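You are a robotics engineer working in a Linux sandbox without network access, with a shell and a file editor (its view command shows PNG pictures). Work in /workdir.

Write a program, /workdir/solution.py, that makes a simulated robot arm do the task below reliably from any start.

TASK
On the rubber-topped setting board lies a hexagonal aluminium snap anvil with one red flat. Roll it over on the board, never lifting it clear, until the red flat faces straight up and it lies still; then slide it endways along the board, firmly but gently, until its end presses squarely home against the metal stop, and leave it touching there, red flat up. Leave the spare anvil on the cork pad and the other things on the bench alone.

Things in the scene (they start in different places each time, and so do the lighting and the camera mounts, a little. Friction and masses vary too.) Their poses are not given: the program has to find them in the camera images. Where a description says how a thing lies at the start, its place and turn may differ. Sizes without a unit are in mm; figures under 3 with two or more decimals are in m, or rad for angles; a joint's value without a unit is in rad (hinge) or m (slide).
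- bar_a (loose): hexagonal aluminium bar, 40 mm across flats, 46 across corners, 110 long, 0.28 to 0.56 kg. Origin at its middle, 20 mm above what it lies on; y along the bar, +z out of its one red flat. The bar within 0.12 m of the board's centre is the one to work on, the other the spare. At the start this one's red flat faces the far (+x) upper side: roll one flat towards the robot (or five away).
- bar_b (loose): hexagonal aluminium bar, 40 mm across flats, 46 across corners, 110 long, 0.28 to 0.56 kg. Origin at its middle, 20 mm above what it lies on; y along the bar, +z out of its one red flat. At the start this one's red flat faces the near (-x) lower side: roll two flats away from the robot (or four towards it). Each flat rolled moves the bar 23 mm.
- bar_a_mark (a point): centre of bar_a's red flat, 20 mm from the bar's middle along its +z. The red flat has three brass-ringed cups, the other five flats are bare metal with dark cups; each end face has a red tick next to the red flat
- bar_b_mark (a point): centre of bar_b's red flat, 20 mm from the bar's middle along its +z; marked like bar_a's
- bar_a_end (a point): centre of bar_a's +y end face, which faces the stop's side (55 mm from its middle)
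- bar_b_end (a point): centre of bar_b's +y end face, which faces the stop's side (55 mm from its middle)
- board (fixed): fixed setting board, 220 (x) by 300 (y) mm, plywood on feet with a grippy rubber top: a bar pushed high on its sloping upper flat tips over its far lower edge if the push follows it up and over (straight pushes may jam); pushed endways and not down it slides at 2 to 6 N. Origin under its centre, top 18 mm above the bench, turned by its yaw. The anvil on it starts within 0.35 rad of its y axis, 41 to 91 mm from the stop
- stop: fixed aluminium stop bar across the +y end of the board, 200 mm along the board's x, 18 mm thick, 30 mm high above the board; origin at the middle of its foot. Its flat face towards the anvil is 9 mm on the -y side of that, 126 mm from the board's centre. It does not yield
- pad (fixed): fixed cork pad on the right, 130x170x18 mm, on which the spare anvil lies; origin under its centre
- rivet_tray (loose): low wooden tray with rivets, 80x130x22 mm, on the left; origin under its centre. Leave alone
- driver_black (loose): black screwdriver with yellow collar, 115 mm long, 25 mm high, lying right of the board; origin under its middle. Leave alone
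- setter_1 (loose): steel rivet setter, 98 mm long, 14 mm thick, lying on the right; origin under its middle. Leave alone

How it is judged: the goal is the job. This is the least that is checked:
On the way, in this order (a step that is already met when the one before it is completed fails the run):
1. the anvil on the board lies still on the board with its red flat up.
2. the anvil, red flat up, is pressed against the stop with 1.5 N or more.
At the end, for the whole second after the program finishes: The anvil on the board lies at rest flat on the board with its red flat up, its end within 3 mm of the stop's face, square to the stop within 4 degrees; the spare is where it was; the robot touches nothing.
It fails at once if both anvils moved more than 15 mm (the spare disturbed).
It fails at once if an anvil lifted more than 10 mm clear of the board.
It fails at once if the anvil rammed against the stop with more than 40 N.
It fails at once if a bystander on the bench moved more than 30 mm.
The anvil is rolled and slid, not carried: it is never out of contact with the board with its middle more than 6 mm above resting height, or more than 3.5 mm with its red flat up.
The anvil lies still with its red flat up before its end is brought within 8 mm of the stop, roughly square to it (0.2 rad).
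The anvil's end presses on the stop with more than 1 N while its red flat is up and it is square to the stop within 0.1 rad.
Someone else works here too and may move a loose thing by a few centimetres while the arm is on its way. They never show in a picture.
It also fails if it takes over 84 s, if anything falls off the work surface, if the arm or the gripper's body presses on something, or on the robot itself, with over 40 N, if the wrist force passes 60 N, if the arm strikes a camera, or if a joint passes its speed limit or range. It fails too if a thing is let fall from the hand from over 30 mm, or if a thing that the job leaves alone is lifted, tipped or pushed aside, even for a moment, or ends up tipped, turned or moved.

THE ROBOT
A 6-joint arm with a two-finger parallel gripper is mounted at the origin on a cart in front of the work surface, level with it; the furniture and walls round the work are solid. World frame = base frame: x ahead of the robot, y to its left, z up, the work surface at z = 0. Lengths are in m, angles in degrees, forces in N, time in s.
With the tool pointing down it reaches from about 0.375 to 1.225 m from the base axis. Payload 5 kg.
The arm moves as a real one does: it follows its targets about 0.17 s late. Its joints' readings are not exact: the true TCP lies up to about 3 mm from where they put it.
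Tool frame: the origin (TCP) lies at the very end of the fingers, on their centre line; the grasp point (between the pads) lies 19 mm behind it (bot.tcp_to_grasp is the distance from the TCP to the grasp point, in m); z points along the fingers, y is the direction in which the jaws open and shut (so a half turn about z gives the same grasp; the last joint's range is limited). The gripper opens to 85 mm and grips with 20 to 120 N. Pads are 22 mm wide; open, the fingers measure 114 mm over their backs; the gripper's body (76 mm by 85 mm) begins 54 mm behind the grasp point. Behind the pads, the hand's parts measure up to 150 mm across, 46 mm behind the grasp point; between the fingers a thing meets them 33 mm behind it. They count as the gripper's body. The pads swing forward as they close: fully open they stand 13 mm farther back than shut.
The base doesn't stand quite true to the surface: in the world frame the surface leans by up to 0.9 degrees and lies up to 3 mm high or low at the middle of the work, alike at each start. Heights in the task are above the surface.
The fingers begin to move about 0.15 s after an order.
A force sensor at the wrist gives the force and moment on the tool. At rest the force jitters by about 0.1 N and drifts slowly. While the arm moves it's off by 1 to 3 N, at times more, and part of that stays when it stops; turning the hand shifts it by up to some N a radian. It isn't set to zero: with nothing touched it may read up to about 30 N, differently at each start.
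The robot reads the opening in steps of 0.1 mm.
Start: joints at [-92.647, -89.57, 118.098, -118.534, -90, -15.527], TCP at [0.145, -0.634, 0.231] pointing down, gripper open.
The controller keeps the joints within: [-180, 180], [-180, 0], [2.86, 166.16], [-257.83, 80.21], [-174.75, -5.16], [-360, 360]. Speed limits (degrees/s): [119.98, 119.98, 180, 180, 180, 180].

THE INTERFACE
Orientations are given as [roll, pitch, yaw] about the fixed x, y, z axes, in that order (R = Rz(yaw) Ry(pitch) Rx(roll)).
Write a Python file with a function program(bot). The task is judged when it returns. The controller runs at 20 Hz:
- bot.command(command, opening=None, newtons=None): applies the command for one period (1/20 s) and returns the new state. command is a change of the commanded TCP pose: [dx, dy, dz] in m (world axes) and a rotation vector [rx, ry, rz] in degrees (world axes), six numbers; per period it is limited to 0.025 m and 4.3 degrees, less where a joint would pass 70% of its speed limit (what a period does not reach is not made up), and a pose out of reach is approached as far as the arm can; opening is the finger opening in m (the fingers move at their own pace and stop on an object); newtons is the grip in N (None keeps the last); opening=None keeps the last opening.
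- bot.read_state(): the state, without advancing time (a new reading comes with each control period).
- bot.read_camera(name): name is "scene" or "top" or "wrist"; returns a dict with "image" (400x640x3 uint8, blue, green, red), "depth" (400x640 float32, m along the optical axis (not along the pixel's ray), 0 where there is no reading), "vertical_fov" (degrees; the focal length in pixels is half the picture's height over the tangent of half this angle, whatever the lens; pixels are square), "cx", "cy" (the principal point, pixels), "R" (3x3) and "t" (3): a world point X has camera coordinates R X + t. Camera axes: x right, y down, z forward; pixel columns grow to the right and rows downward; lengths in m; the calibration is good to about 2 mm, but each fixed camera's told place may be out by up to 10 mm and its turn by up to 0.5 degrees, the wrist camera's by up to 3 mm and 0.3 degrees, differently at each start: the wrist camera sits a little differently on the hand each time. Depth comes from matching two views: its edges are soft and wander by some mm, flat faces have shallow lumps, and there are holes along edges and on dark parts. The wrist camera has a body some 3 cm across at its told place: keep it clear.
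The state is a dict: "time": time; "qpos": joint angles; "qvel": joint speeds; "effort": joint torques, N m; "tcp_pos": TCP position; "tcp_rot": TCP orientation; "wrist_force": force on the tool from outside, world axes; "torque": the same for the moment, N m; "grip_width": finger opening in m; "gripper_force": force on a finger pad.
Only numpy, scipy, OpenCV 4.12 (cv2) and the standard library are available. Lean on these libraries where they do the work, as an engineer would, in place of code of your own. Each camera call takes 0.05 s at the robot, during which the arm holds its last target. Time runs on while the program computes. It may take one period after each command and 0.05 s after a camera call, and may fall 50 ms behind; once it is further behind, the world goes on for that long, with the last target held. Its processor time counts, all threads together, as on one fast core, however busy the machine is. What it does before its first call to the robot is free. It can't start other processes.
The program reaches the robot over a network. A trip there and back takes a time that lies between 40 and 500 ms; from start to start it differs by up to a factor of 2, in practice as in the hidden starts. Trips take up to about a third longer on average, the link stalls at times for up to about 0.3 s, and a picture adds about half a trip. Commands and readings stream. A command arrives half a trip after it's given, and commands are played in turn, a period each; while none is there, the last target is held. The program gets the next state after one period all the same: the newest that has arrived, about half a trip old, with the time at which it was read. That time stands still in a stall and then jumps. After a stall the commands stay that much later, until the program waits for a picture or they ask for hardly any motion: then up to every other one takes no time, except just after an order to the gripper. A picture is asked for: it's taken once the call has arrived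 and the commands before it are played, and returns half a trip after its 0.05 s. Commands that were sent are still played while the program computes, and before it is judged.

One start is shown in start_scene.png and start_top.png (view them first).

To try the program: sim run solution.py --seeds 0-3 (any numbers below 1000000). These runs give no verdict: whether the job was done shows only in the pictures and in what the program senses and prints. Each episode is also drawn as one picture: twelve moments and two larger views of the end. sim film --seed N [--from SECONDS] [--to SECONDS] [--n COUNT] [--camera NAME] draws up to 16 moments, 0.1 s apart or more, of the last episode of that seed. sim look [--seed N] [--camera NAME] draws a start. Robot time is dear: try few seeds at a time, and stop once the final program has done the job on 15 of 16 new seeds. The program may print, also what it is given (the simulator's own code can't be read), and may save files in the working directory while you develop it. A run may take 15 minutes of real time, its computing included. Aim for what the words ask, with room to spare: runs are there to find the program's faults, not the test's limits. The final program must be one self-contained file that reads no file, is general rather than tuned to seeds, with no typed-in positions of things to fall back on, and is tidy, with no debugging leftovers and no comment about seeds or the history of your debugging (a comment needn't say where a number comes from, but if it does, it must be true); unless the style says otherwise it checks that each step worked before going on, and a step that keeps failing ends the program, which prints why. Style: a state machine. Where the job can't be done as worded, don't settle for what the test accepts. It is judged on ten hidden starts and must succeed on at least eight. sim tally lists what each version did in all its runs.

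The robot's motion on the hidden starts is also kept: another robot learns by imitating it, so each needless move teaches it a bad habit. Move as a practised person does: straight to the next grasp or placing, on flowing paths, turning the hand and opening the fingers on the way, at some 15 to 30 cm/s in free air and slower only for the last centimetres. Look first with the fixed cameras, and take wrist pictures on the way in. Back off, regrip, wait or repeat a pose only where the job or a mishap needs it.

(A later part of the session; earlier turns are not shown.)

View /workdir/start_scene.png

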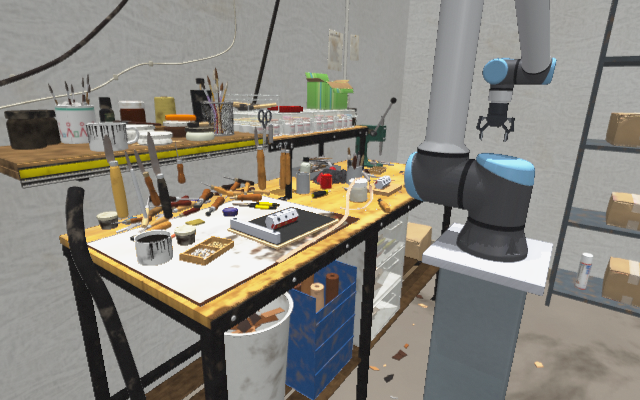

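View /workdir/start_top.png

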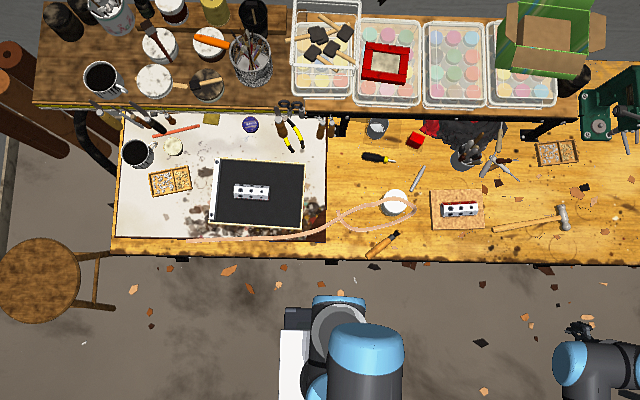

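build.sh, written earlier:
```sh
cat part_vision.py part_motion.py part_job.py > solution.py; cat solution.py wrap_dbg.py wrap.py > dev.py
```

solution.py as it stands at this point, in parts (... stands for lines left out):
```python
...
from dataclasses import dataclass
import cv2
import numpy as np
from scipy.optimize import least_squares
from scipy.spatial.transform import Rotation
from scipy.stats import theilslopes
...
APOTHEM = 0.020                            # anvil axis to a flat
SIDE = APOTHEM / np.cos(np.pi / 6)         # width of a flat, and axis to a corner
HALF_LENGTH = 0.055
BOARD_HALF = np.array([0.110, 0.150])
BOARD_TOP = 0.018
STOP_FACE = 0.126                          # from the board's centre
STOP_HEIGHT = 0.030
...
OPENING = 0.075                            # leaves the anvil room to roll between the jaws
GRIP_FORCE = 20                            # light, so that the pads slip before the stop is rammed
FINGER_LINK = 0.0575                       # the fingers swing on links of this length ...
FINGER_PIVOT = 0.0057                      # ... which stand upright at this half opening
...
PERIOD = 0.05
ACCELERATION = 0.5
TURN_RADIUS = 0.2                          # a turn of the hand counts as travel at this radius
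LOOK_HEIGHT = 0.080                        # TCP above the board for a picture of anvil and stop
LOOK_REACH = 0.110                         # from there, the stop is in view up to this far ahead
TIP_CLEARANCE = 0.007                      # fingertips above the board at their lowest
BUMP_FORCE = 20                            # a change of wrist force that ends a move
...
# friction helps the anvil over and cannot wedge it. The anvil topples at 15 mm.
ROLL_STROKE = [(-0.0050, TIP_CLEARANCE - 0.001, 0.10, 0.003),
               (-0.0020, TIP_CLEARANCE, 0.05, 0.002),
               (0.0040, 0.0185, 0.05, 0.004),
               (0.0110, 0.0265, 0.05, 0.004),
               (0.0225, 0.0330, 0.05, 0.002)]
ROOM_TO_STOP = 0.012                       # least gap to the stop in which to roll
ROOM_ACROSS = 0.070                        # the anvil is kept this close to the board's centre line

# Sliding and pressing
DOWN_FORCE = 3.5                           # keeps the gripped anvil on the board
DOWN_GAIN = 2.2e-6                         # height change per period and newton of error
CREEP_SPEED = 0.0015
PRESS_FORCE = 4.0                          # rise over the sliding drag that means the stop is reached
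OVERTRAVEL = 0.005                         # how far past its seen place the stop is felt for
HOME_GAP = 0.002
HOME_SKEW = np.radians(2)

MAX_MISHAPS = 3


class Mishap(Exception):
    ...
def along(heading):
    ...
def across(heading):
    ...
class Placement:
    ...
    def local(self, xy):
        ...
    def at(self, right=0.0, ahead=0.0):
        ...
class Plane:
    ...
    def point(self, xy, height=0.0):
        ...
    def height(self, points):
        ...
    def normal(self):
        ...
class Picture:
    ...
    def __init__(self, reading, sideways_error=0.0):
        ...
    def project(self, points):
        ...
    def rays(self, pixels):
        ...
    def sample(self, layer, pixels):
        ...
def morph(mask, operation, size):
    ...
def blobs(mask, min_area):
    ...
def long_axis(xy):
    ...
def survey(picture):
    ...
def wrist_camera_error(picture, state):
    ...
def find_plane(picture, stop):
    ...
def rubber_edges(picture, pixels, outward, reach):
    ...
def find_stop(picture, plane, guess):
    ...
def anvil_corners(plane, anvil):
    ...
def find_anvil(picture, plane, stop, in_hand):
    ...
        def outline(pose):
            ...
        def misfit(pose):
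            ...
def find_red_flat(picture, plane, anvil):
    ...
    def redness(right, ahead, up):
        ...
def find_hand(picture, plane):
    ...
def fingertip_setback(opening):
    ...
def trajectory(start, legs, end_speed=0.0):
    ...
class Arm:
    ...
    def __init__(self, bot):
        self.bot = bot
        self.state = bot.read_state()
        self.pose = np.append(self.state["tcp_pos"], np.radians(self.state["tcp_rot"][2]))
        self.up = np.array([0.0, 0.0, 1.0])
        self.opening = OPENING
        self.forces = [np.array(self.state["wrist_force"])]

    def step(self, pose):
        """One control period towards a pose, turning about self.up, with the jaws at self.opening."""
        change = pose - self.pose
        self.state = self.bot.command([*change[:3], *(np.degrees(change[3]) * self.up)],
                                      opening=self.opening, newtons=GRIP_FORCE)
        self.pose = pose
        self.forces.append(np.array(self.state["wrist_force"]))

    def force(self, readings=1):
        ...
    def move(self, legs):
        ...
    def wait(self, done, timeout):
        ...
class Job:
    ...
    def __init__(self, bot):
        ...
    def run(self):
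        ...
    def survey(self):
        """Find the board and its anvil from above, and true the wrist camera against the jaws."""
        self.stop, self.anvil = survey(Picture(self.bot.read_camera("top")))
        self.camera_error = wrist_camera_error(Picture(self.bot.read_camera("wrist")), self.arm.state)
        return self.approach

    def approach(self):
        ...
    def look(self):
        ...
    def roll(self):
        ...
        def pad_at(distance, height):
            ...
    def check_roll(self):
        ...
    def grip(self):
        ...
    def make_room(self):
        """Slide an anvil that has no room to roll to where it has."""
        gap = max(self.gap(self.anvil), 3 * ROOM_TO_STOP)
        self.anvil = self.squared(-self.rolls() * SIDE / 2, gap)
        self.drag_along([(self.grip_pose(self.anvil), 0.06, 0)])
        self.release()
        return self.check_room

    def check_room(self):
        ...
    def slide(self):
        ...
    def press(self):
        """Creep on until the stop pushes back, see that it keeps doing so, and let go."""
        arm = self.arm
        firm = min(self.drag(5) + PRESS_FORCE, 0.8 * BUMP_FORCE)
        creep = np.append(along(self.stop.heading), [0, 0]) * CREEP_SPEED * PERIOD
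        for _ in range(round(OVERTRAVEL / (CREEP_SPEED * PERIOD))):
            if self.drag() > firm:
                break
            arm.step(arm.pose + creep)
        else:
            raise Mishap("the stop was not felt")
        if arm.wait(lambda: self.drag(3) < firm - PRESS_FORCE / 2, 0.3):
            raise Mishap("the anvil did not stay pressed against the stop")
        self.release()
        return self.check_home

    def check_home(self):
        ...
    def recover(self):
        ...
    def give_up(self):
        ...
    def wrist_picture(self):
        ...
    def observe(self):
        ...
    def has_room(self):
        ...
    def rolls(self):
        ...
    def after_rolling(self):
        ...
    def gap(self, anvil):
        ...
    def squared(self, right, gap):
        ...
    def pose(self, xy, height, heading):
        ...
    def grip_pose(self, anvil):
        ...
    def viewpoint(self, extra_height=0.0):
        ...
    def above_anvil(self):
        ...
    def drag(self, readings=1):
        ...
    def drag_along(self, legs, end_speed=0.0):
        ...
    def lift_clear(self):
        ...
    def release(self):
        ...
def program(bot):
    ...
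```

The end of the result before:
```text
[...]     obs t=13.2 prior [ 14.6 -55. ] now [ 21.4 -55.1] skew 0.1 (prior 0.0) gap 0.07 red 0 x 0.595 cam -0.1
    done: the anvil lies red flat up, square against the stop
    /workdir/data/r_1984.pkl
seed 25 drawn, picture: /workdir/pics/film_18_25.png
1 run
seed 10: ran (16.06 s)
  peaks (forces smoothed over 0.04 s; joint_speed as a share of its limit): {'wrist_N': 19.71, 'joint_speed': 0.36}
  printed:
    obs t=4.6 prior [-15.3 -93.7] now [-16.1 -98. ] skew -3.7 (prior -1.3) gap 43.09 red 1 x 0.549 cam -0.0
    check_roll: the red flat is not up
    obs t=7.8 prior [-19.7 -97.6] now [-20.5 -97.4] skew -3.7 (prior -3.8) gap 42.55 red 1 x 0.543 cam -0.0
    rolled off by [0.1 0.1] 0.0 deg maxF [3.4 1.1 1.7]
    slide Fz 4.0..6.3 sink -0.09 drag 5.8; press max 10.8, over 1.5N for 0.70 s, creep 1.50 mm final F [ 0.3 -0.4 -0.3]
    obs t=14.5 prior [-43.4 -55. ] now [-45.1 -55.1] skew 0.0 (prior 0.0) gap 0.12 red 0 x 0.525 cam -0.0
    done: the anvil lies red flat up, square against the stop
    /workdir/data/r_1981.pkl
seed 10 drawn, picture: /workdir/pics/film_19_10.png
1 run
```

```bash
cd /workdir; python3 - <<'E'
j=open('part_job.py').read()
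a=j.index("        firm = min("); b=j.index("        self.release()\n        return self.check_home")
j=j[:a]+'''        firm = min(self.drag(5) + PRESS_FORCE, MAX_DRAG)
        creep = np.append(along(self.stop.heading), [0, 0]) * CREEP_SPEED * PERIOD
        held = 0.0
        while held < PRESS_TIME:
            held = held + PERIOD if self.drag() > firm else 0.0
            if self.stop.local(arm.pose[:2])[1] + HALF_LENGTH > OVERTRAVEL:
                raise Mishap("the stop was not felt")
            arm.step(arm.pose if held else arm.pose + creep)
'''+j[b:]
open('part_job.py','w').write(j)
v=open('part_vision.py').read()
v=v.replace("OVERTRAVEL = ","""MAX_DRAG = 18.0                            # this much means the stop in any case
PRESS_TIME = 0.33                          # s for which the stop must keep pushing back
OVERTRAVEL = """)
open('part_vision.py','w').write(v)
m=open('part_motion.py').read()
m=m.replace('''        self.opening = OPENING
''','''        self.opening, self.ordered_opening = OPENING, None
''')
m=m.replace('''        self.state = self.bot.command([*change[:3], *(np.degrees(change[3]) * self.up)],
                                      opening=self.opening, newtons=GRIP_FORCE)
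        self.pose = pose
''','''        order = {} if self.opening == self.ordered_opening else {"opening": self.opening, "newtons": GRIP_FORCE}
        self.state = self.bot.command([*change[:3], *(np.degrees(change[3]) * self.up)], **order)
        self.pose, self.ordered_opening = pose, self.opening
''')
open('part_motion.py','w').write(m)
import pickle,glob,numpy as np
for f in sorted(glob.glob('data/r_1[389]*')):
    L=pickle.load(open(f,'rb')); n=L['pics'][2][2]; F=np.array([s['wrist_force'] for _,_,s in L['log'][:n]])
    print(f,np.linalg.norm(F-L['s0']['wrist_force'],axis=1).max().round(1),np.linalg.norm(F[20:]-F[:-20],axis=1).max().round(1),end=' | ')
E
sh build.sh; (sed 's/^ROOM_ACROSS = 0.070/ROOM_ACROSS = 0.035/' solution.py; cat wrap_dbg.py wrap.py) > expB.py; echo; sim run expB.py --seeds 21
```

```text
data/r_1306.pkl 2.8 3.0 | data/r_1307.pkl 3.0 3.1 | data/r_1308.pkl 2.1 2.8 | data/r_1309.pkl 2.5 2.4 | data/r_1843.pkl 2.5 2.9 | data/r_1848.pkl 2.0 2.7 | data/r_1849.pkl 2.7 2.4 | data/r_1850.pkl 3.7 3.0 | data/r_1981.pkl 2.4 3.0 | data/r_1982.pkl 3.2 2.9 | data/r_1984.pkl 2.4 2.5 | 
seed 21: ran (17.87 s)
  peaks (forces smoothed over 0.04 s; joint_speed as a share of its limit): {'wrist_N': 18.59, 'joint_speed': 0.35}
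  printed:
    obs t=4.7 prior [   7.7 -111.9] now [   9.1 -112.3] skew 4.9 (prior 6.2) gap 57.45 red -2 x 0.604 cam 1.9
    obs t=8.2 prior [ -23.1 -112.5] now [ -22.7 -112.2] skew 0.2 (prior 0.0) gap 57.19 red -2 x 0.575 cam 1.9
    rolled off by [-0.6  0.3] 0.1 deg maxF [1.7 1.  2.3]
    slide Fz 3.8..5.9 sink -0.07 drag 6.2; press max 9.5, over 1.5N for 0.80 s, creep 1.57 mm final F [ 0.6 -0.1 -0.5]
    obs t=16.3 prior [ 22.8 -55. ] now [ 26.7 -55.3] skew 0.0 (prior 0.0) gap 0.26 red 0 x 0.628 cam 1.9
    done: the anvil lies red flat up, square against the stop
    /workdir/data/r_2056.pkl
seed 21 drawn, picture: /workdir/pics/film_20_21.png
1 run
```

```bash
cd /workdir; cat solution.py | sed -n 1,330p; python3 -m pyflakes solution.py 2>&1 | head; awk 'length>118' solution.py
```

```text
"""Roll the hexagonal anvil red flat up, then slide it home against the stop.

The hand points down throughout, its jaws straddling the anvil. One pad tips the anvil
over a flat at a time; the jaws then take it by its corners, square it up and slide it
along the board until the wrist feels the stop.

Lengths are in m, angles in rad, forces in N. A hand pose is [x, y, z, heading]; the
heading is the direction of the tool's x axis (the wrist camera's side of the hand).
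"""
from dataclasses import dataclass

import cv2
import numpy as np
from scipy.optimize import least_squares
from scipy.spatial.transform import Rotation
from scipy.stats import theilslopes

# The things
APOTHEM = 0.020                            # anvil axis to a flat
SIDE = APOTHEM / np.cos(np.pi / 6)         # width of a flat, and axis to a corner
HALF_LENGTH = 0.055
BOARD_HALF = np.array([0.110, 0.150])
BOARD_TOP = 0.018
STOP_FACE = 0.126                          # from the board's centre
STOP_HEIGHT = 0.030

# The hand
OPENING = 0.075                            # leaves the anvil room to roll between the jaws
GRIP_FORCE = 20                            # light, so that the pads slip before the stop is rammed
FINGER_LINK = 0.0575                       # the fingers swing on links of this length ...
FINGER_PIVOT = 0.0057                      # ... which stand upright at this half opening

# Motion
PERIOD = 0.05
ACCELERATION = 0.5
TURN_RADIUS = 0.2                          # a turn of the hand counts as travel at this radius
LOOK_HEIGHT = 0.080                        # TCP above the board for a picture of anvil and stop
LOOK_REACH = 0.110                         # from there, the stop is in view up to this far ahead
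TIP_CLEARANCE = 0.007                      # fingertips above the board at their lowest
BUMP_FORCE = 20                            # a change of wrist force that ends a move

# One roll, as legs of the pushing pad: (distance past the anvil's side corner, height of the
# fingertip, speed, rounding). The pad rises a little faster than the corner it pushes, so its
# friction helps the anvil over and cannot wedge it. The anvil topples at 15 mm.
ROLL_STROKE = [(-0.0050, TIP_CLEARANCE - 0.001, 0.10, 0.003),
               (-0.0020, TIP_CLEARANCE, 0.05, 0.002),
               (0.0040, 0.0185, 0.05, 0.004),
               (0.0110, 0.0265, 0.05, 0.004),
               (0.0225, 0.0330, 0.05, 0.002)]
ROOM_TO_STOP = 0.012                       # least gap to the stop in which to roll
ROOM_ACROSS = 0.070                        # the anvil is kept this close to the board's centre line

# Sliding and pressing
DOWN_FORCE = 3.5                           # keeps the gripped anvil on the board
DOWN_GAIN = 2.2e-6                         # height change per period and newton of error
CREEP_SPEED = 0.0015
PRESS_FORCE = 4.0                          # rise over the sliding drag that means the stop is reached
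MAX_DRAG = 18.0                            # this much means the stop in any case
PRESS_TIME = 0.33                          # s for which the stop must keep pushing back
OVERTRAVEL = 0.005                         # how far past its seen place the stop is felt for
HOME_GAP = 0.002
HOME_SKEW = np.radians(2)

MAX_MISHAPS = 3


class Mishap(Exception):
    """A step did not work; the message says why."""


def along(heading):
    return np.array([np.cos(heading), np.sin(heading)])


def across(heading):
    """To the right of a heading: away from the robot for a heading towards the stop."""
    return np.array([np.sin(heading), -np.cos(heading)])


@dataclass
class Placement:
    """A point on the board and a heading, which points to the stop's side."""
    xy: np.ndarray
    heading: float

    def local(self, xy):
        """World points as (across, along) offsets."""
        offset = xy - self.xy
        return offset @ across(self.heading), offset @ along(self.heading)

    def at(self, right=0.0, ahead=0.0):
        return (self.xy + np.multiply.outer(right, across(self.heading))
                + np.multiply.outer(ahead, along(self.heading)))


@dataclass
class Plane:
    """The board's top: z = slope . xy + offset."""
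    slope: np.ndarray
    offset: float

    def point(self, xy, height=0.0):
        z = xy @ self.slope + self.offset + height
        return np.concatenate([xy, np.asarray(z)[..., None]], axis=-1)

    def height(self, points):
        return points[..., 2] - points[..., :2] @ self.slope - self.offset

    def normal(self):
        n = np.append(-self.slope, 1.0)
        return n / np.linalg.norm(n)


# ------------------------------------------------------------------ seeing

class Picture:
    """One camera reading, with its depth turned into world points."""

    def __init__(self, reading, sideways_error=0.0):
        self.bgr, depth = reading["image"], reading["depth"]
        self.R, self.t = np.asarray(reading["R"]), np.asarray(reading["t"]) + [sideways_error, 0, 0]
        self.eye = -self.R.T @ self.t
        self.focal = depth.shape[0] / 2 / np.tan(np.radians(reading["vertical_fov"]) / 2)
        self.centre = np.array([reading["cx"], reading["cy"]])
        self.value = np.maximum.reduce(cv2.split(self.bgr))
        self.valid = depth > 0
        x = ((np.arange(depth.shape[1]) - self.centre[0]) / self.focal).astype(np.float32)
        y = ((np.arange(depth.shape[0]) - self.centre[1]) / self.focal).astype(np.float32)
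        self.points = cv2.transform(cv2.merge([depth * x, depth * y[:, None], depth]),
                                    np.c_[self.R.T, self.eye])

    def project(self, points):
        p = points @ self.R.T + self.t
        return self.focal * p[..., :2] / p[..., 2:] + self.centre

    def rays(self, pixels):
        return np.c_[(pixels - self.centre) / self.focal, np.ones(len(pixels))] @ self.R

    def sample(self, layer, pixels):
        """An image layer at a 2-D array of pixel positions; NaN outside the picture."""
        return cv2.remap(layer.astype(np.float32), pixels.astype(np.float32), None, cv2.INTER_CUBIC,
                         borderMode=cv2.BORDER_CONSTANT, borderValue=np.nan)


def morph(mask, operation, size):
    return cv2.morphologyEx(mask.astype(np.uint8), operation, np.ones((size, size), np.uint8)) > 0


def blobs(mask, min_area):
    """The connected parts of a mask, largest first."""
    _, labels, stats, _ = cv2.connectedComponentsWithStats(mask.astype(np.uint8))
    areas = stats[1:, cv2.CC_STAT_AREA]
    return [labels == k + 1 for k in np.argsort(-areas) if areas[k] >= min_area]


def long_axis(xy):
    """Heading of the longest side of the points' bounding box, towards +y, and the box."""
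    box = cv2.boxPoints(cv2.minAreaRect(xy.astype(np.float32))).astype(float)
    short, long = sorted([box[1] - box[0], box[2] - box[1]], key=np.linalg.norm)
    heading = np.arctan2(long[1], long[0]) % np.pi
    return Placement(box.mean(axis=0), heading), np.linalg.norm(short), np.linalg.norm(long)


def survey(picture):
    """From the top camera, roughly: the middle of the stop's face, and the anvil on the board."""
    z = picture.points[..., 2]
    low = picture.valid & (np.abs(z - BOARD_TOP) < 0.04)
    rubber_size = np.array([2 * BOARD_HALF[0], BOARD_HALF[1] + STOP_FACE]) - 0.008
    candidates = []
    for darker_than in (45, 65, 85, 110, 135):
        dark = morph(morph(low & (picture.value < darker_than), cv2.MORPH_CLOSE, 3), cv2.MORPH_OPEN, 7)
        for blob in blobs(dark, 1500):
            blob &= low
            level = np.median(z[blob])
            rays = picture.rays(np.argwhere(blob)[:, ::-1])
            box, *size = long_axis(picture.eye[:2] + rays[:, :2] * (level - picture.eye[2]) / rays[:, 2:])
            candidates.append((np.abs(size - rubber_size).max(), level, box))
    misfit, level, rubber = min(candidates, key=lambda c: c[0], default=(np.inf, None, None))
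    if misfit > 0.035:
        raise Mishap("the top camera shows no setting board")
    right, ahead = rubber.local(picture.points[..., :2])
    raised = (picture.valid & (np.abs(right) < BOARD_HALF[0]) & (np.abs(ahead) < rubber_size[1] / 2 - 0.01)
              & (np.abs(z - level - 0.04) < 0.018))
    found = blobs(morph(raised, cv2.MORPH_OPEN, 3), 150)
    if not found:
        raise Mishap("the top camera shows no anvil on the board")
    xy = picture.points[found[0]][:, :2].astype(float)
    axis = np.linalg.eigh(np.cov(xy.T))[1][:, 1]
    return (Placement(rubber.at(ahead=rubber_size[1] / 2), rubber.heading),
            Placement(xy.mean(axis=0), np.arctan2(axis[1], axis[0]) % np.pi))


def wrist_camera_error(picture, state):
    """How far sideways the wrist camera shows the open jaws from where they are (hand at rest)."""
    tool = Rotation.from_euler("xyz", state["tcp_rot"], degrees=True).as_matrix()
    points = (picture.points[picture.valid] - state["tcp_pos"]) @ tool
    x, y, z = points.T
    pads = (np.abs(x) < 0.006) & (np.abs(z + 0.030) < 0.010)
    errors = [y[pads] - side * state["grip_width"] / 2 for side in (-1, 1)]
    errors = np.concatenate([e[np.abs(e) < 0.006] for e in errors])
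    return float(np.median(errors)) if len(errors) > 50 else 0.0


def find_plane(picture, stop):
    """The board's top, fitted to the rubber in front of the stop."""
    points = picture.points[::3, ::3][picture.valid[::3, ::3]].astype(float)
    right, ahead = stop.local(points[:, :2])
    points = points[(np.abs(right) < 0.085) & (np.abs(ahead + 0.135) < 0.115)
                    & (np.abs(points[:, 2] - BOARD_TOP) < 0.016)]
    if len(points) < 500:
        raise Mishap("the wrist camera shows too little of the board")
    plane = Plane(np.zeros(2), np.median(points[:, 2]))
    for band in (0.005, 0.0025, 0.0015):
        near = points[np.abs(plane.height(points)) < band]
        fit = np.linalg.lstsq(np.c_[near[:, :2], np.ones(len(near))], near[:, 2], rcond=None)[0]
        plane = Plane(fit[:2], fit[2])
    return plane


def rubber_edges(picture, pixels, outward, reach):
    """Where bare rubber gives way to something brighter, searching inwards across the pixels.

    Returns the edge points and a mask of those that are clear enough to use.
    """
    steps = np.arange(reach, -reach - 3.01, -0.5)
    profiles = picture.sample(picture.value, pixels[:, None] + steps[:, None] * outward[:, None])
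    clear = ~np.isnan(profiles).any(axis=1)
    profiles = np.nan_to_num(profiles)
    rows, search = np.arange(len(pixels)), len(steps) - 6
    rubber = profiles[:, :3].mean(axis=1)
    brighter = profiles[:, :search] > (1.3 * rubber + 18)[:, None]
    onset = brighter.argmax(axis=1)
    clear &= brighter.any(axis=1) & (onset > 2)
    half = (profiles[rows, np.maximum(onset - 4, 0)] + profiles[rows, onset + 5]) / 2
    k = np.maximum((profiles > half[:, None]).argmax(axis=1), 1)
    before, after = profiles[rows, k - 1], profiles[rows, k]
    clear &= (after > before) & (np.abs(k - onset) <= 5)
    crossing = steps[k - 1] - 0.5 * (half - before) / np.maximum(after - before, 1e-3)
    return pixels + crossing[:, None] * outward, clear


def find_stop(picture, plane, guess):
    """The middle of the stop's face: first from depth, then from its edges in the image."""
    right, ahead = guess.local(picture.points[..., :2])
    height = plane.height(picture.points)
    raised = picture.valid & (height > 0.010)
    bar = raised & (height < STOP_HEIGHT + 0.004) & (np.abs(right) < 0.13) & (np.abs(ahead - 0.01) < 0.04)
    for blob in blobs(morph(bar, cv2.MORPH_OPEN, 3), 600):
        r, a = right[blob], ahead[blob]
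        if np.ptp(r) > 0.15:
            break
    else:
        raise Mishap("the wrist camera does not show the stop")
    middle = (r.min() + r.max()) / 2
    stations = middle + np.linspace(-0.06, 0.06, 13)
    front = [np.percentile(a[np.argsort(np.abs(r - s))[:100]], 3) for s in stations]
    slope, offset = theilslopes(front, stations, method="joint")[:2]
    stop = Placement(guess.at(middle, slope * middle + offset), guess.heading + np.arctan(slope))

    # The picture brightens upwards across the face's top edge and, if that is in view, its foot.
    brightening = -cv2.Sobel(picture.value, cv2.CV_32F, 0, 1, ksize=5)
    heights = [STOP_HEIGHT, 0.0] if stop.local(picture.eye[:2])[1] < 0 else [STOP_HEIGHT]
    stations = np.linspace(-0.08, 0.08, 40)
    hidden = picture.sample(raised, picture.project(plane.point(stop.at(stations, -0.015)))[None])[0] > 0.5
    if hidden.mean() > 0.7:
        raise Mishap("the stop's face is hidden")
    stations = stations[~hidden]
    for max_shift, max_turn in ((0.006, 0.035), (0.0006, 0.006)):
        shift, turn = (g.reshape(-1, 1) for g in np.meshgrid(np.linspace(-max_shift, max_shift, 25),
                                                             np.linspace(-max_turn, max_turn, 15)))
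        lines = stop.at(stations, shift + turn * stations)
        score = sum(np.nansum(picture.sample(brightening, picture.project(plane.point(lines, h))), axis=1)
                    for h in heights)
        best = score.argmax()
        stop = Placement(stop.at(ahead=shift[best, 0]), stop.heading + turn[best, 0])
    return stop


def anvil_corners(plane, anvil):
    angles = np.tile(np.arange(6) * np.pi / 3, 2)
    xy = anvil.at(SIDE * np.cos(angles), np.repeat([HALF_LENGTH, -HALF_LENGTH], 6))
    return plane.point(xy, APOTHEM + SIDE * np.sin(angles))


def find_anvil(picture, plane, stop, in_hand):
    """The anvil lying on a flat: first from depth, then from its outline against the rubber.

    in_hand masks the pixels that show the robot's own hand.
    """
    right, ahead = stop.local(picture.points[..., :2])
    top = (picture.valid & ~in_hand & (np.abs(right) < BOARD_HALF[0]) & (np.abs(ahead + 0.14) < 0.138)
           & (np.abs(plane.height(picture.points) - 2 * APOTHEM) < 0.005))
    found = blobs(morph(morph(top, cv2.MORPH_CLOSE, 5), cv2.MORPH_OPEN, 3), 800)
    if not found:
        raise Mishap("the wrist camera does not show the anvil")
    box, _, length = long_axis(picture.points[found[0] & top][:, :2])
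    anvil = Placement(box.at(ahead=length / 2 - HALF_LENGTH), box.heading)

    for reach in (8, 5):
        corners = picture.project(anvil_corners(plane, anvil))
        start = cv2.convexHull(corners.astype(np.float32), returnPoints=False).ravel()
        end = np.roll(start, -1)
        counts = (np.linalg.norm(corners[end] - corners[start], axis=1) / 2).astype(int)
        share = np.concatenate([np.linspace(0.1, 0.9, n) for n in counts])[:, None]
        start, end = np.repeat(start, counts), np.repeat(end, counts)

        def outline(pose):
            c = picture.project(anvil_corners(plane, Placement(pose[:2], pose[2])))
            side = c[end] - c[start]
            return c[start] + share * side, side[:, ::-1] * [1, -1] / np.linalg.norm(side, axis=1)[:, None]

        pose = np.array([*anvil.xy, anvil.heading, 0.0])
        edges, clear = rubber_edges(picture, *outline(pose), reach)
        clear &= picture.sample(in_hand, edges[None])[0] < 0.5
        if clear.sum() < 50:
            raise Mishap("the anvil's outline is not clear")

        def misfit(pose):
            """In pixels; pose[3] is how far blur widens the outline."""
            pixels, outward = outline(pose)
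            return np.append(((edges - pixels) * outward).sum(axis=1)[clear] - pose[3], 2 * pose[3])

        fit = least_squares(misfit, pose, loss="soft_l1", f_scale=0.5, x_scale=[1e-3, 1e-3, 1e-2, 1], max_nfev=12)
        anvil = Placement(fit.x[:2], fit.x[2])
    if np.median(np.abs(fit.fun)) > 1.5:
        raise Mishap("the anvil does not lie on a flat")
    return anvil


def find_red_flat(picture, plane, anvil):
```

```bash
cd /workdir; python3 - <<'E'
v=open('part_vision.py').read()
v=v.replace('def survey(picture)','def find_board(picture)')
v=v.replace('''"""Heading of the longest side of the points' bounding box, towards +y, and the box."""''','''"""The points' tightest box: its middle, headed along its length towards +y, its width and its length."""''')
v=v.replace("friction helps the anvil over and cannot wedge it. The anvil topples at 15 mm.","friction helps the anvil over instead of wedging it. The anvil topples at about 15 mm.")
v=v.replace("# fingertips above the board at their lowest","# fingertips above the board when down beside the anvil")
v=v.replace("BOARD_TOP) < 0.016","BOARD_TOP) < 0.018")
v=v.replace("HOME_GAP = 0.002\n","HOME_GAP = 0.002                           # what the last picture may show, its own error included\n")
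open('part_vision.py','w').write(v)
j=open('part_job.py').read()
j=j.replace('= survey(Picture','= find_board(Picture')
open('part_job.py','w').write(j)
E
sh build.sh; md5sum solution.py; sim run solution.py --seeds 100-107
```

```text
bb1a14e94068a51b6a61e9066f562488  solution.py
seed 100: ran (14.87 s)
  peaks (forces smoothed over 0.04 s; joint_speed as a share of its limit): {'wrist_N': 19.59, 'joint_speed': 0.34}
  printed:
    done: the anvil lies red flat up, square against the stop
seed 101: ran (15.12 s)
  peaks (forces smoothed over 0.04 s; joint_speed as a share of its limit): {'wrist_N': 20.56, 'joint_speed': 0.36}
  printed:
    done: the anvil lies red flat up, square against the stop
seed 102: ran (13.92 s)
  peaks (forces smoothed over 0.04 s; joint_speed as a share of its limit): {'wrist_N': 23.57, 'joint_speed': 0.36}
  printed:
    done: the anvil lies red flat up, square against the stop
seed 103: ran (13.78 s)
  peaks (forces smoothed over 0.04 s; joint_speed as a share of its limit): {'wrist_N': 19.61, 'joint_speed': 0.35}
  printed:
    done: the anvil lies red flat up, square against the stop
seed 104: ran (14.62 s)
  peaks (forces smoothed over 0.04 s; joint_speed as a share of its limit): {'wrist_N': 19.61, 'joint_speed': 0.38}
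  printed:
    done: the anvil lies red flat up, square against the stop
seed 105: ran (14.33 s)
  peaks (forces smoothed over 0.04 s; joint_speed as a share of its limit): {'wrist_N': 23.0, 'joint_speed': 0.37}
  printed:
    done: the anvil lies red flat up, square against the stop
seed 106: ran (14.82 s)
  peaks (forces smoothed over 0.04 s; joint_speed as a share of its limit): {'wrist_N': 20.53, 'joint_speed': 0.35}
  printed:
    done: the anvil lies red flat up, square against the stop
seed 107: ran (14.17 s)
  peaks (forces smoothed over 0.04 s; joint_speed as a share of its limit): {'wrist_N': 15.07, 'joint_speed': 0.35}
  printed:
    done: the anvil lies red flat up, square against the stop
seed 100 drawn, picture: /workdir/pics/film_28_100.png
seed 101 drawn, picture: /workdir/pics/film_28_101.png
seed 102 drawn, picture: /workdir/pics/film_28_102.png
seed 103 drawn, picture: /workdir/pics/film_28_103.png
seed 104 drawn, picture: /workdir/pics/film_28_104.png
seed 105 drawn, picture: /workdir/pics/film_28_105.png
seed 106 drawn, picture: /workdir/pics/film_28_106.png
seed 107 drawn, picture: /workdir/pics/film_28_107.png
8 run
```

```bash
cd /workdir; sim run solution.py --seeds 108-115 | grep -v drawn; python3 - <<'E'
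import cv2,numpy as np,glob
for name,seeds in(('v',range(100,108)),('w',range(108,116))):
    T=[]
    for s in seeds:
        im=cv2.imread(glob.glob('/workdir/pics/film_*_%d.png'%s)[0])[675:]; im=cv2.resize(im,None,fx=.8,fy=.8,interpolation=cv2.INTER_AREA); cv2.putText(im,str(s),(5,45),0,.9,(0,255,0),2); T.append(im)
    cv2.imwrite('/workdir/pics/%s.png'%name,np.vstack([np.hstack(T[i:i+2]) for i in range(0,8,2)]))
E
sim tally
```

View /workdir/pics/v.png

View /workdir/pics/w.png

```text
seed 108: ran (12.36 s)
  peaks (forces smoothed over 0.04 s; joint_speed as a share of its limit): {'wrist_N': 18.84, 'joint_speed': 0.34}
  printed:
    done: the anvil lies red flat up, square against the stop
seed 109: ran (15.12 s)
  peaks (forces smoothed over 0.04 s; joint_speed as a share of its limit): {'wrist_N': 17.38, 'joint_speed': 0.38}
  printed:
    done: the anvil lies red flat up, square against the stop
seed 110: ran (14.57 s)
  peaks (forces smoothed over 0.04 s; joint_speed as a share of its limit): {'wrist_N': 18.47, 'joint_speed': 0.37}
  printed:
    done: the anvil lies red flat up, square against the stop
seed 111: ran (14.96 s)
  peaks (forces smoothed over 0.04 s; joint_speed as a share of its limit): {'wrist_N': 16.75, 'joint_speed': 0.33}
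  printed:
    done: the anvil lies red flat up, square against the stop
seed 112: ran (12.94 s)
  peaks (forces smoothed over 0.04 s; joint_speed as a share of its limit): {'wrist_N': 22.11, 'joint_speed': 0.35}
  printed:
    done: the anvil lies red flat up, square against the stop
seed 113: ran (12.98 s)
  peaks (forces smoothed over 0.04 s; joint_speed as a share of its limit): {'wrist_N': 19.11, 'joint_speed': 0.38}
  printed:
    done: the anvil lies red flat up, square against the stop
seed 114: ran (13.34 s)
  peaks (forces smoothed over 0.04 s; joint_speed as a share of its limit): {'wrist_N': 17.27, 'joint_speed': 0.36}
  printed:
    done: the anvil lies red flat up, square against the stop
seed 115: ran (15.02 s)
  peaks (forces smoothed over 0.04 s; joint_speed as a share of its limit): {'wrist_N': 16.09, 'joint_speed': 0.38}
  printed:
    done: the anvil lies red flat up, square against the stop
8 run
version 1, grab.py: 3 runs, on seeds 0-2; peak wrist force 0 N, highest fall 0 mm, largest shift of a thing to be left alone 0 mm
version 2, exp1.py: 3 runs, on seeds 0-2; peak wrist force 0 N, highest fall 0 mm, largest shift of a thing to be left alone 0 mm
version 3, exp2.py: 2 runs, on seeds 0-1; peak wrist force 37 N, highest fall 0 mm, largest shift of a thing to be left alone 0 mm
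version 4, dev.py: 4 runs, on seeds 2-5; peak wrist force 25 N, highest fall 0 mm, largest shift of a thing to be left alone 0 mm
version 5, dev.py: 4 runs, on seeds 13,15,20-21; peak wrist force 23 N, highest fall 0 mm, largest shift of a thing to be left alone 0 mm
version 6, expB.py: 1 runs, on seeds 25; peak wrist force 20 N, highest fall 0 mm, largest shift of a thing to be left alone 0 mm
version 7, expA.py: 1 runs, on seeds 6; peak wrist force 1 N, highest fall 0 mm, largest shift of a thing to be left alone 0 mm
version 8, expC.py: 1 runs, on seeds 10; peak wrist force 20 N, highest fall 0 mm, largest shift of a thing to be left alone 0 mm
version 9, expB.py: 1 runs, on seeds 21; peak wrist force 19 N, highest fall 0 mm, largest shift of a thing to be left alone 0 mm
version 10, solution.py as it stands: 16 runs, on seeds 100-115; peak wrist force 24 N, highest fall 0 mm, largest shift of a thing to be left alone 0 mm
```

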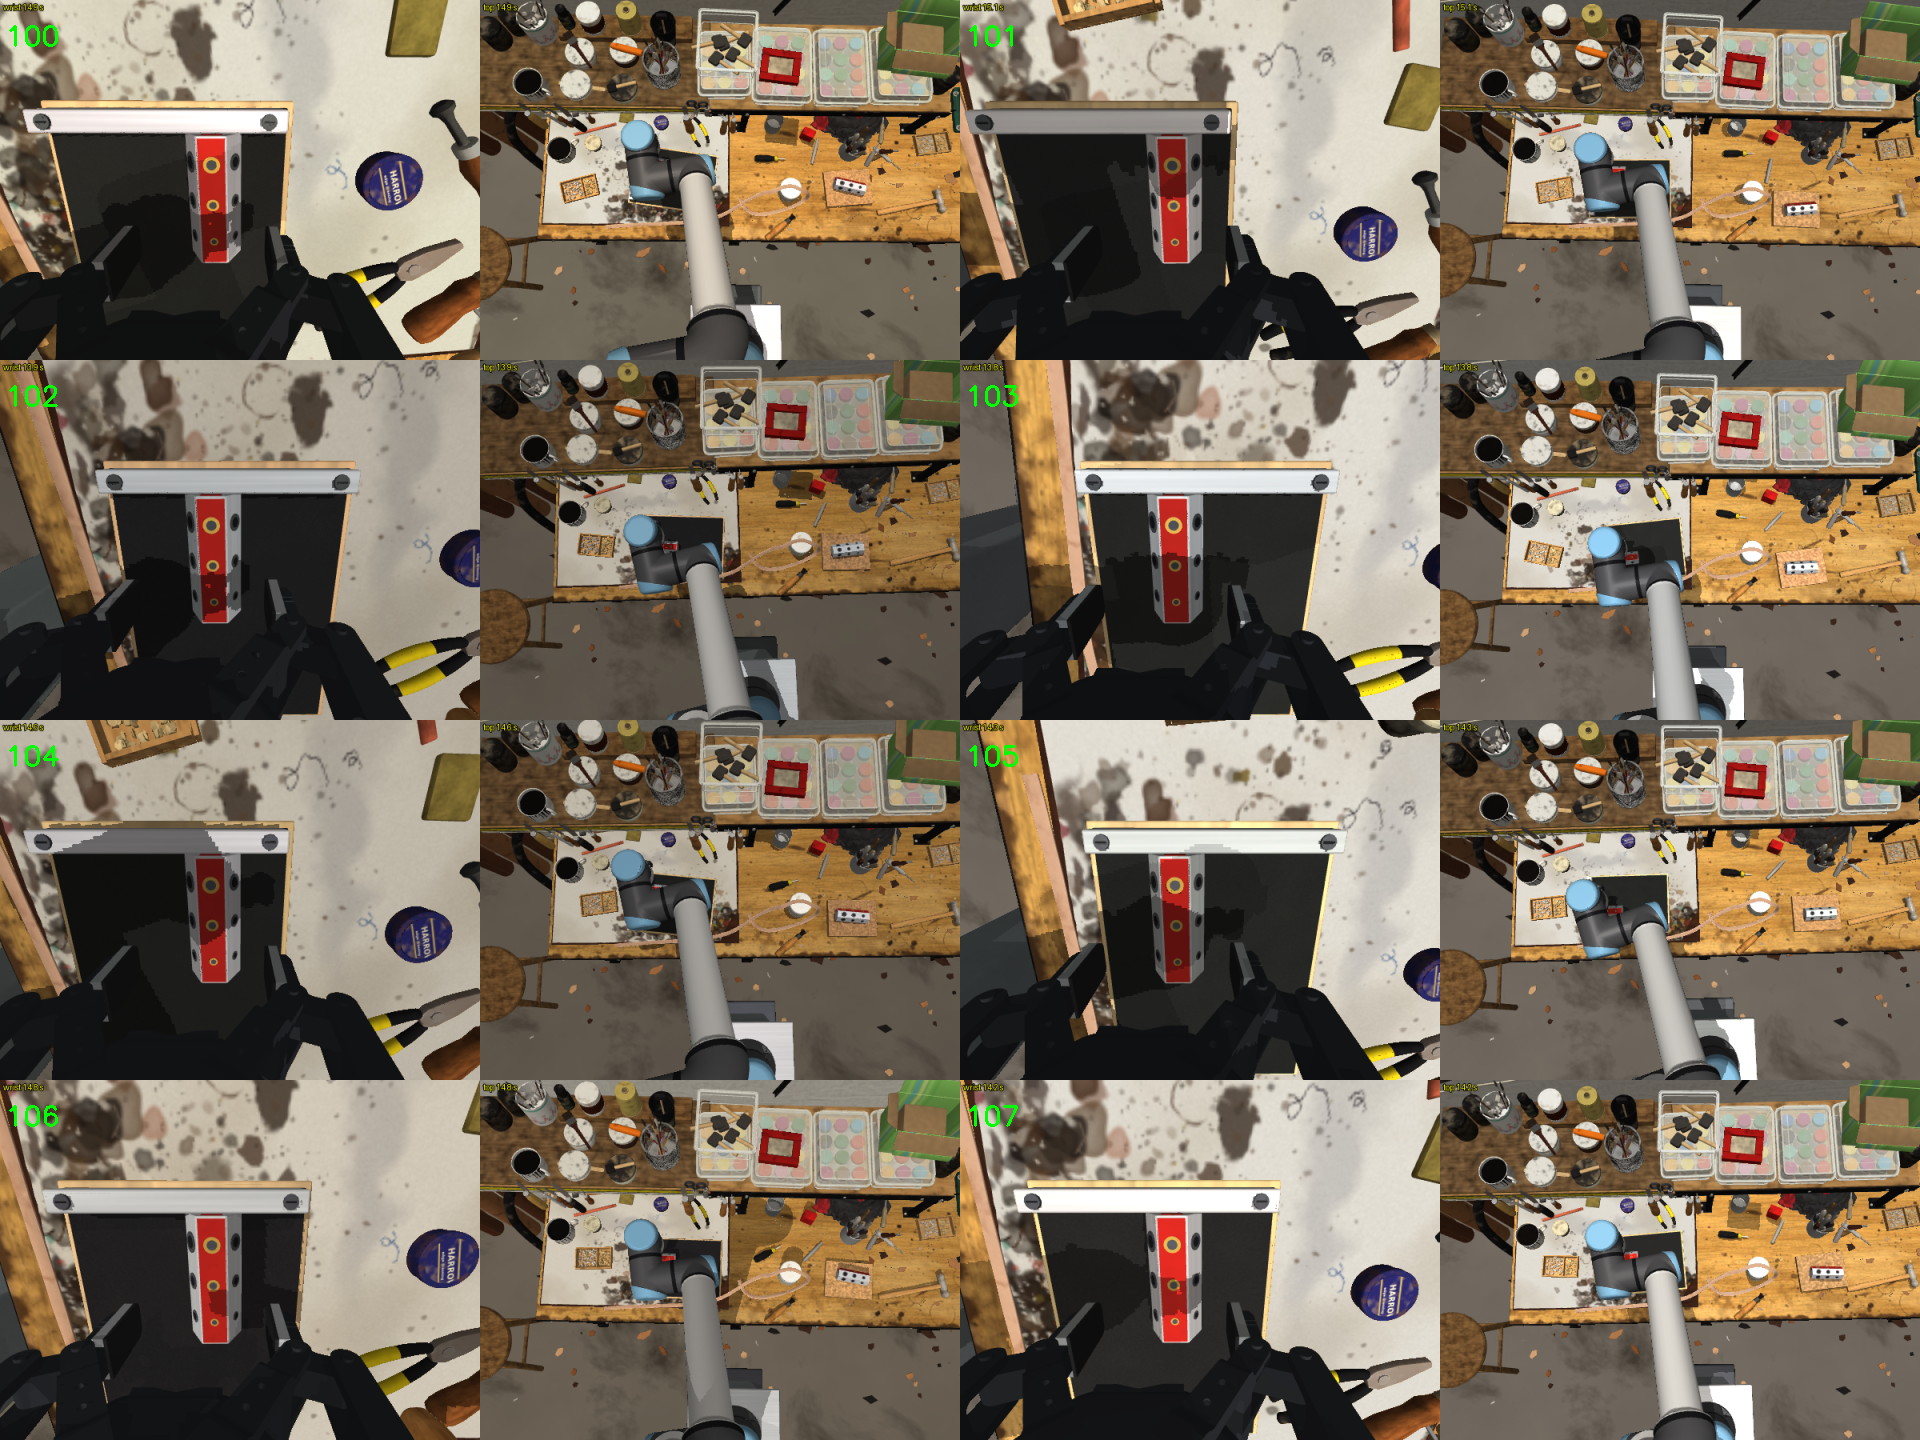

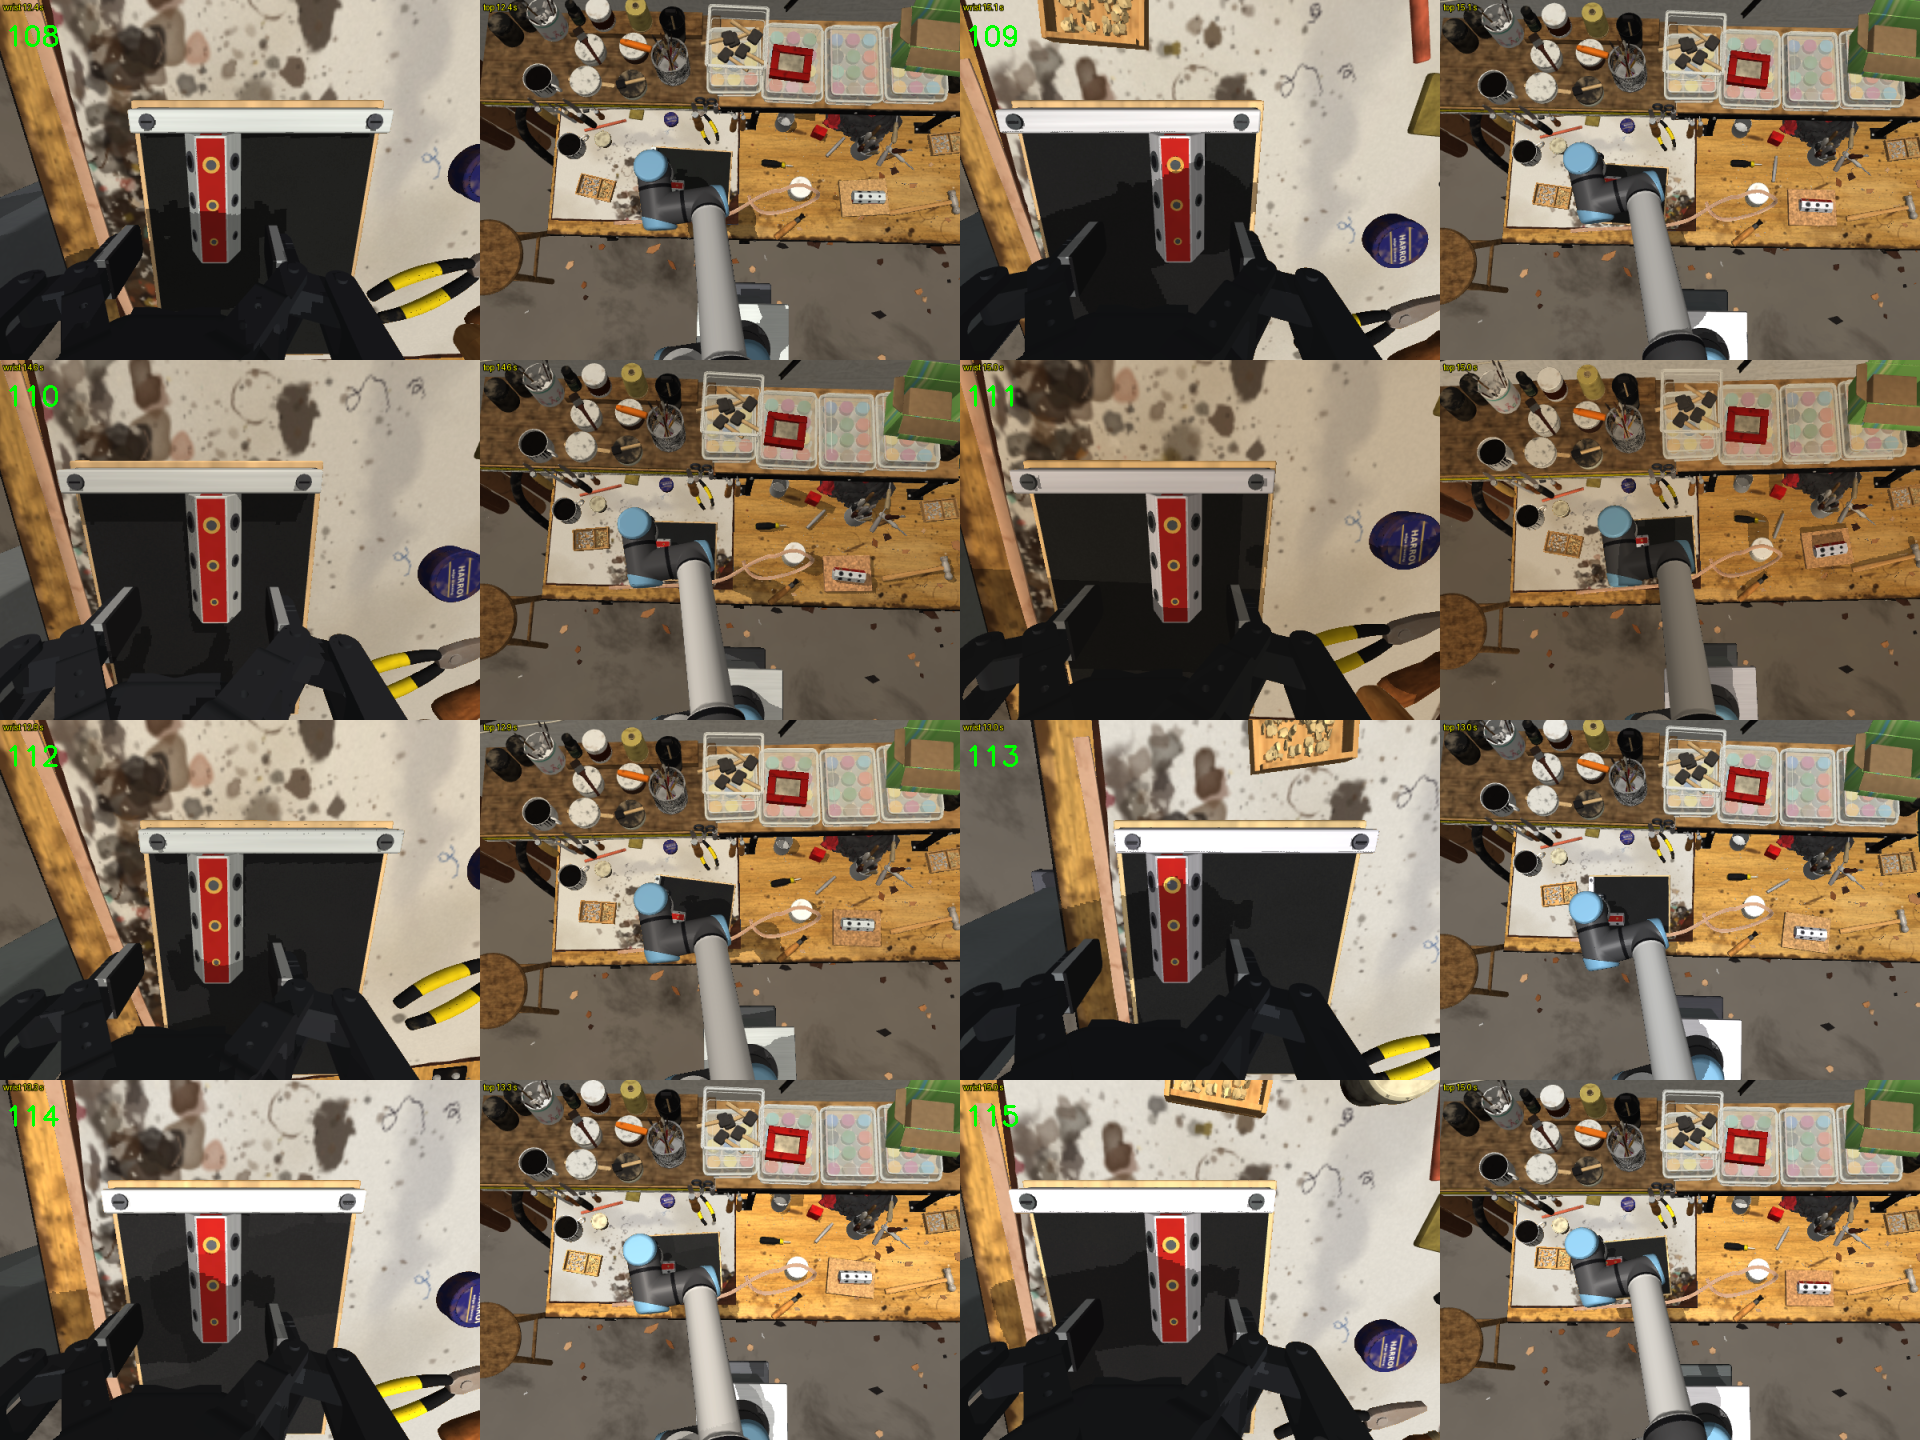

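```bash
cd /workdir; mkdir -p scratch; for f in *.py *.txt build.sh data; do [ "$f" != solution.py ] && mv "$f" scratch/; done; rm -rf __pycache__; md5sum solution.py; ls
```

```text
bb1a14e94068a51b6a61e9066f562488  solution.py
pics
scratch
solution.py
start_scene.png
start_top.png
```

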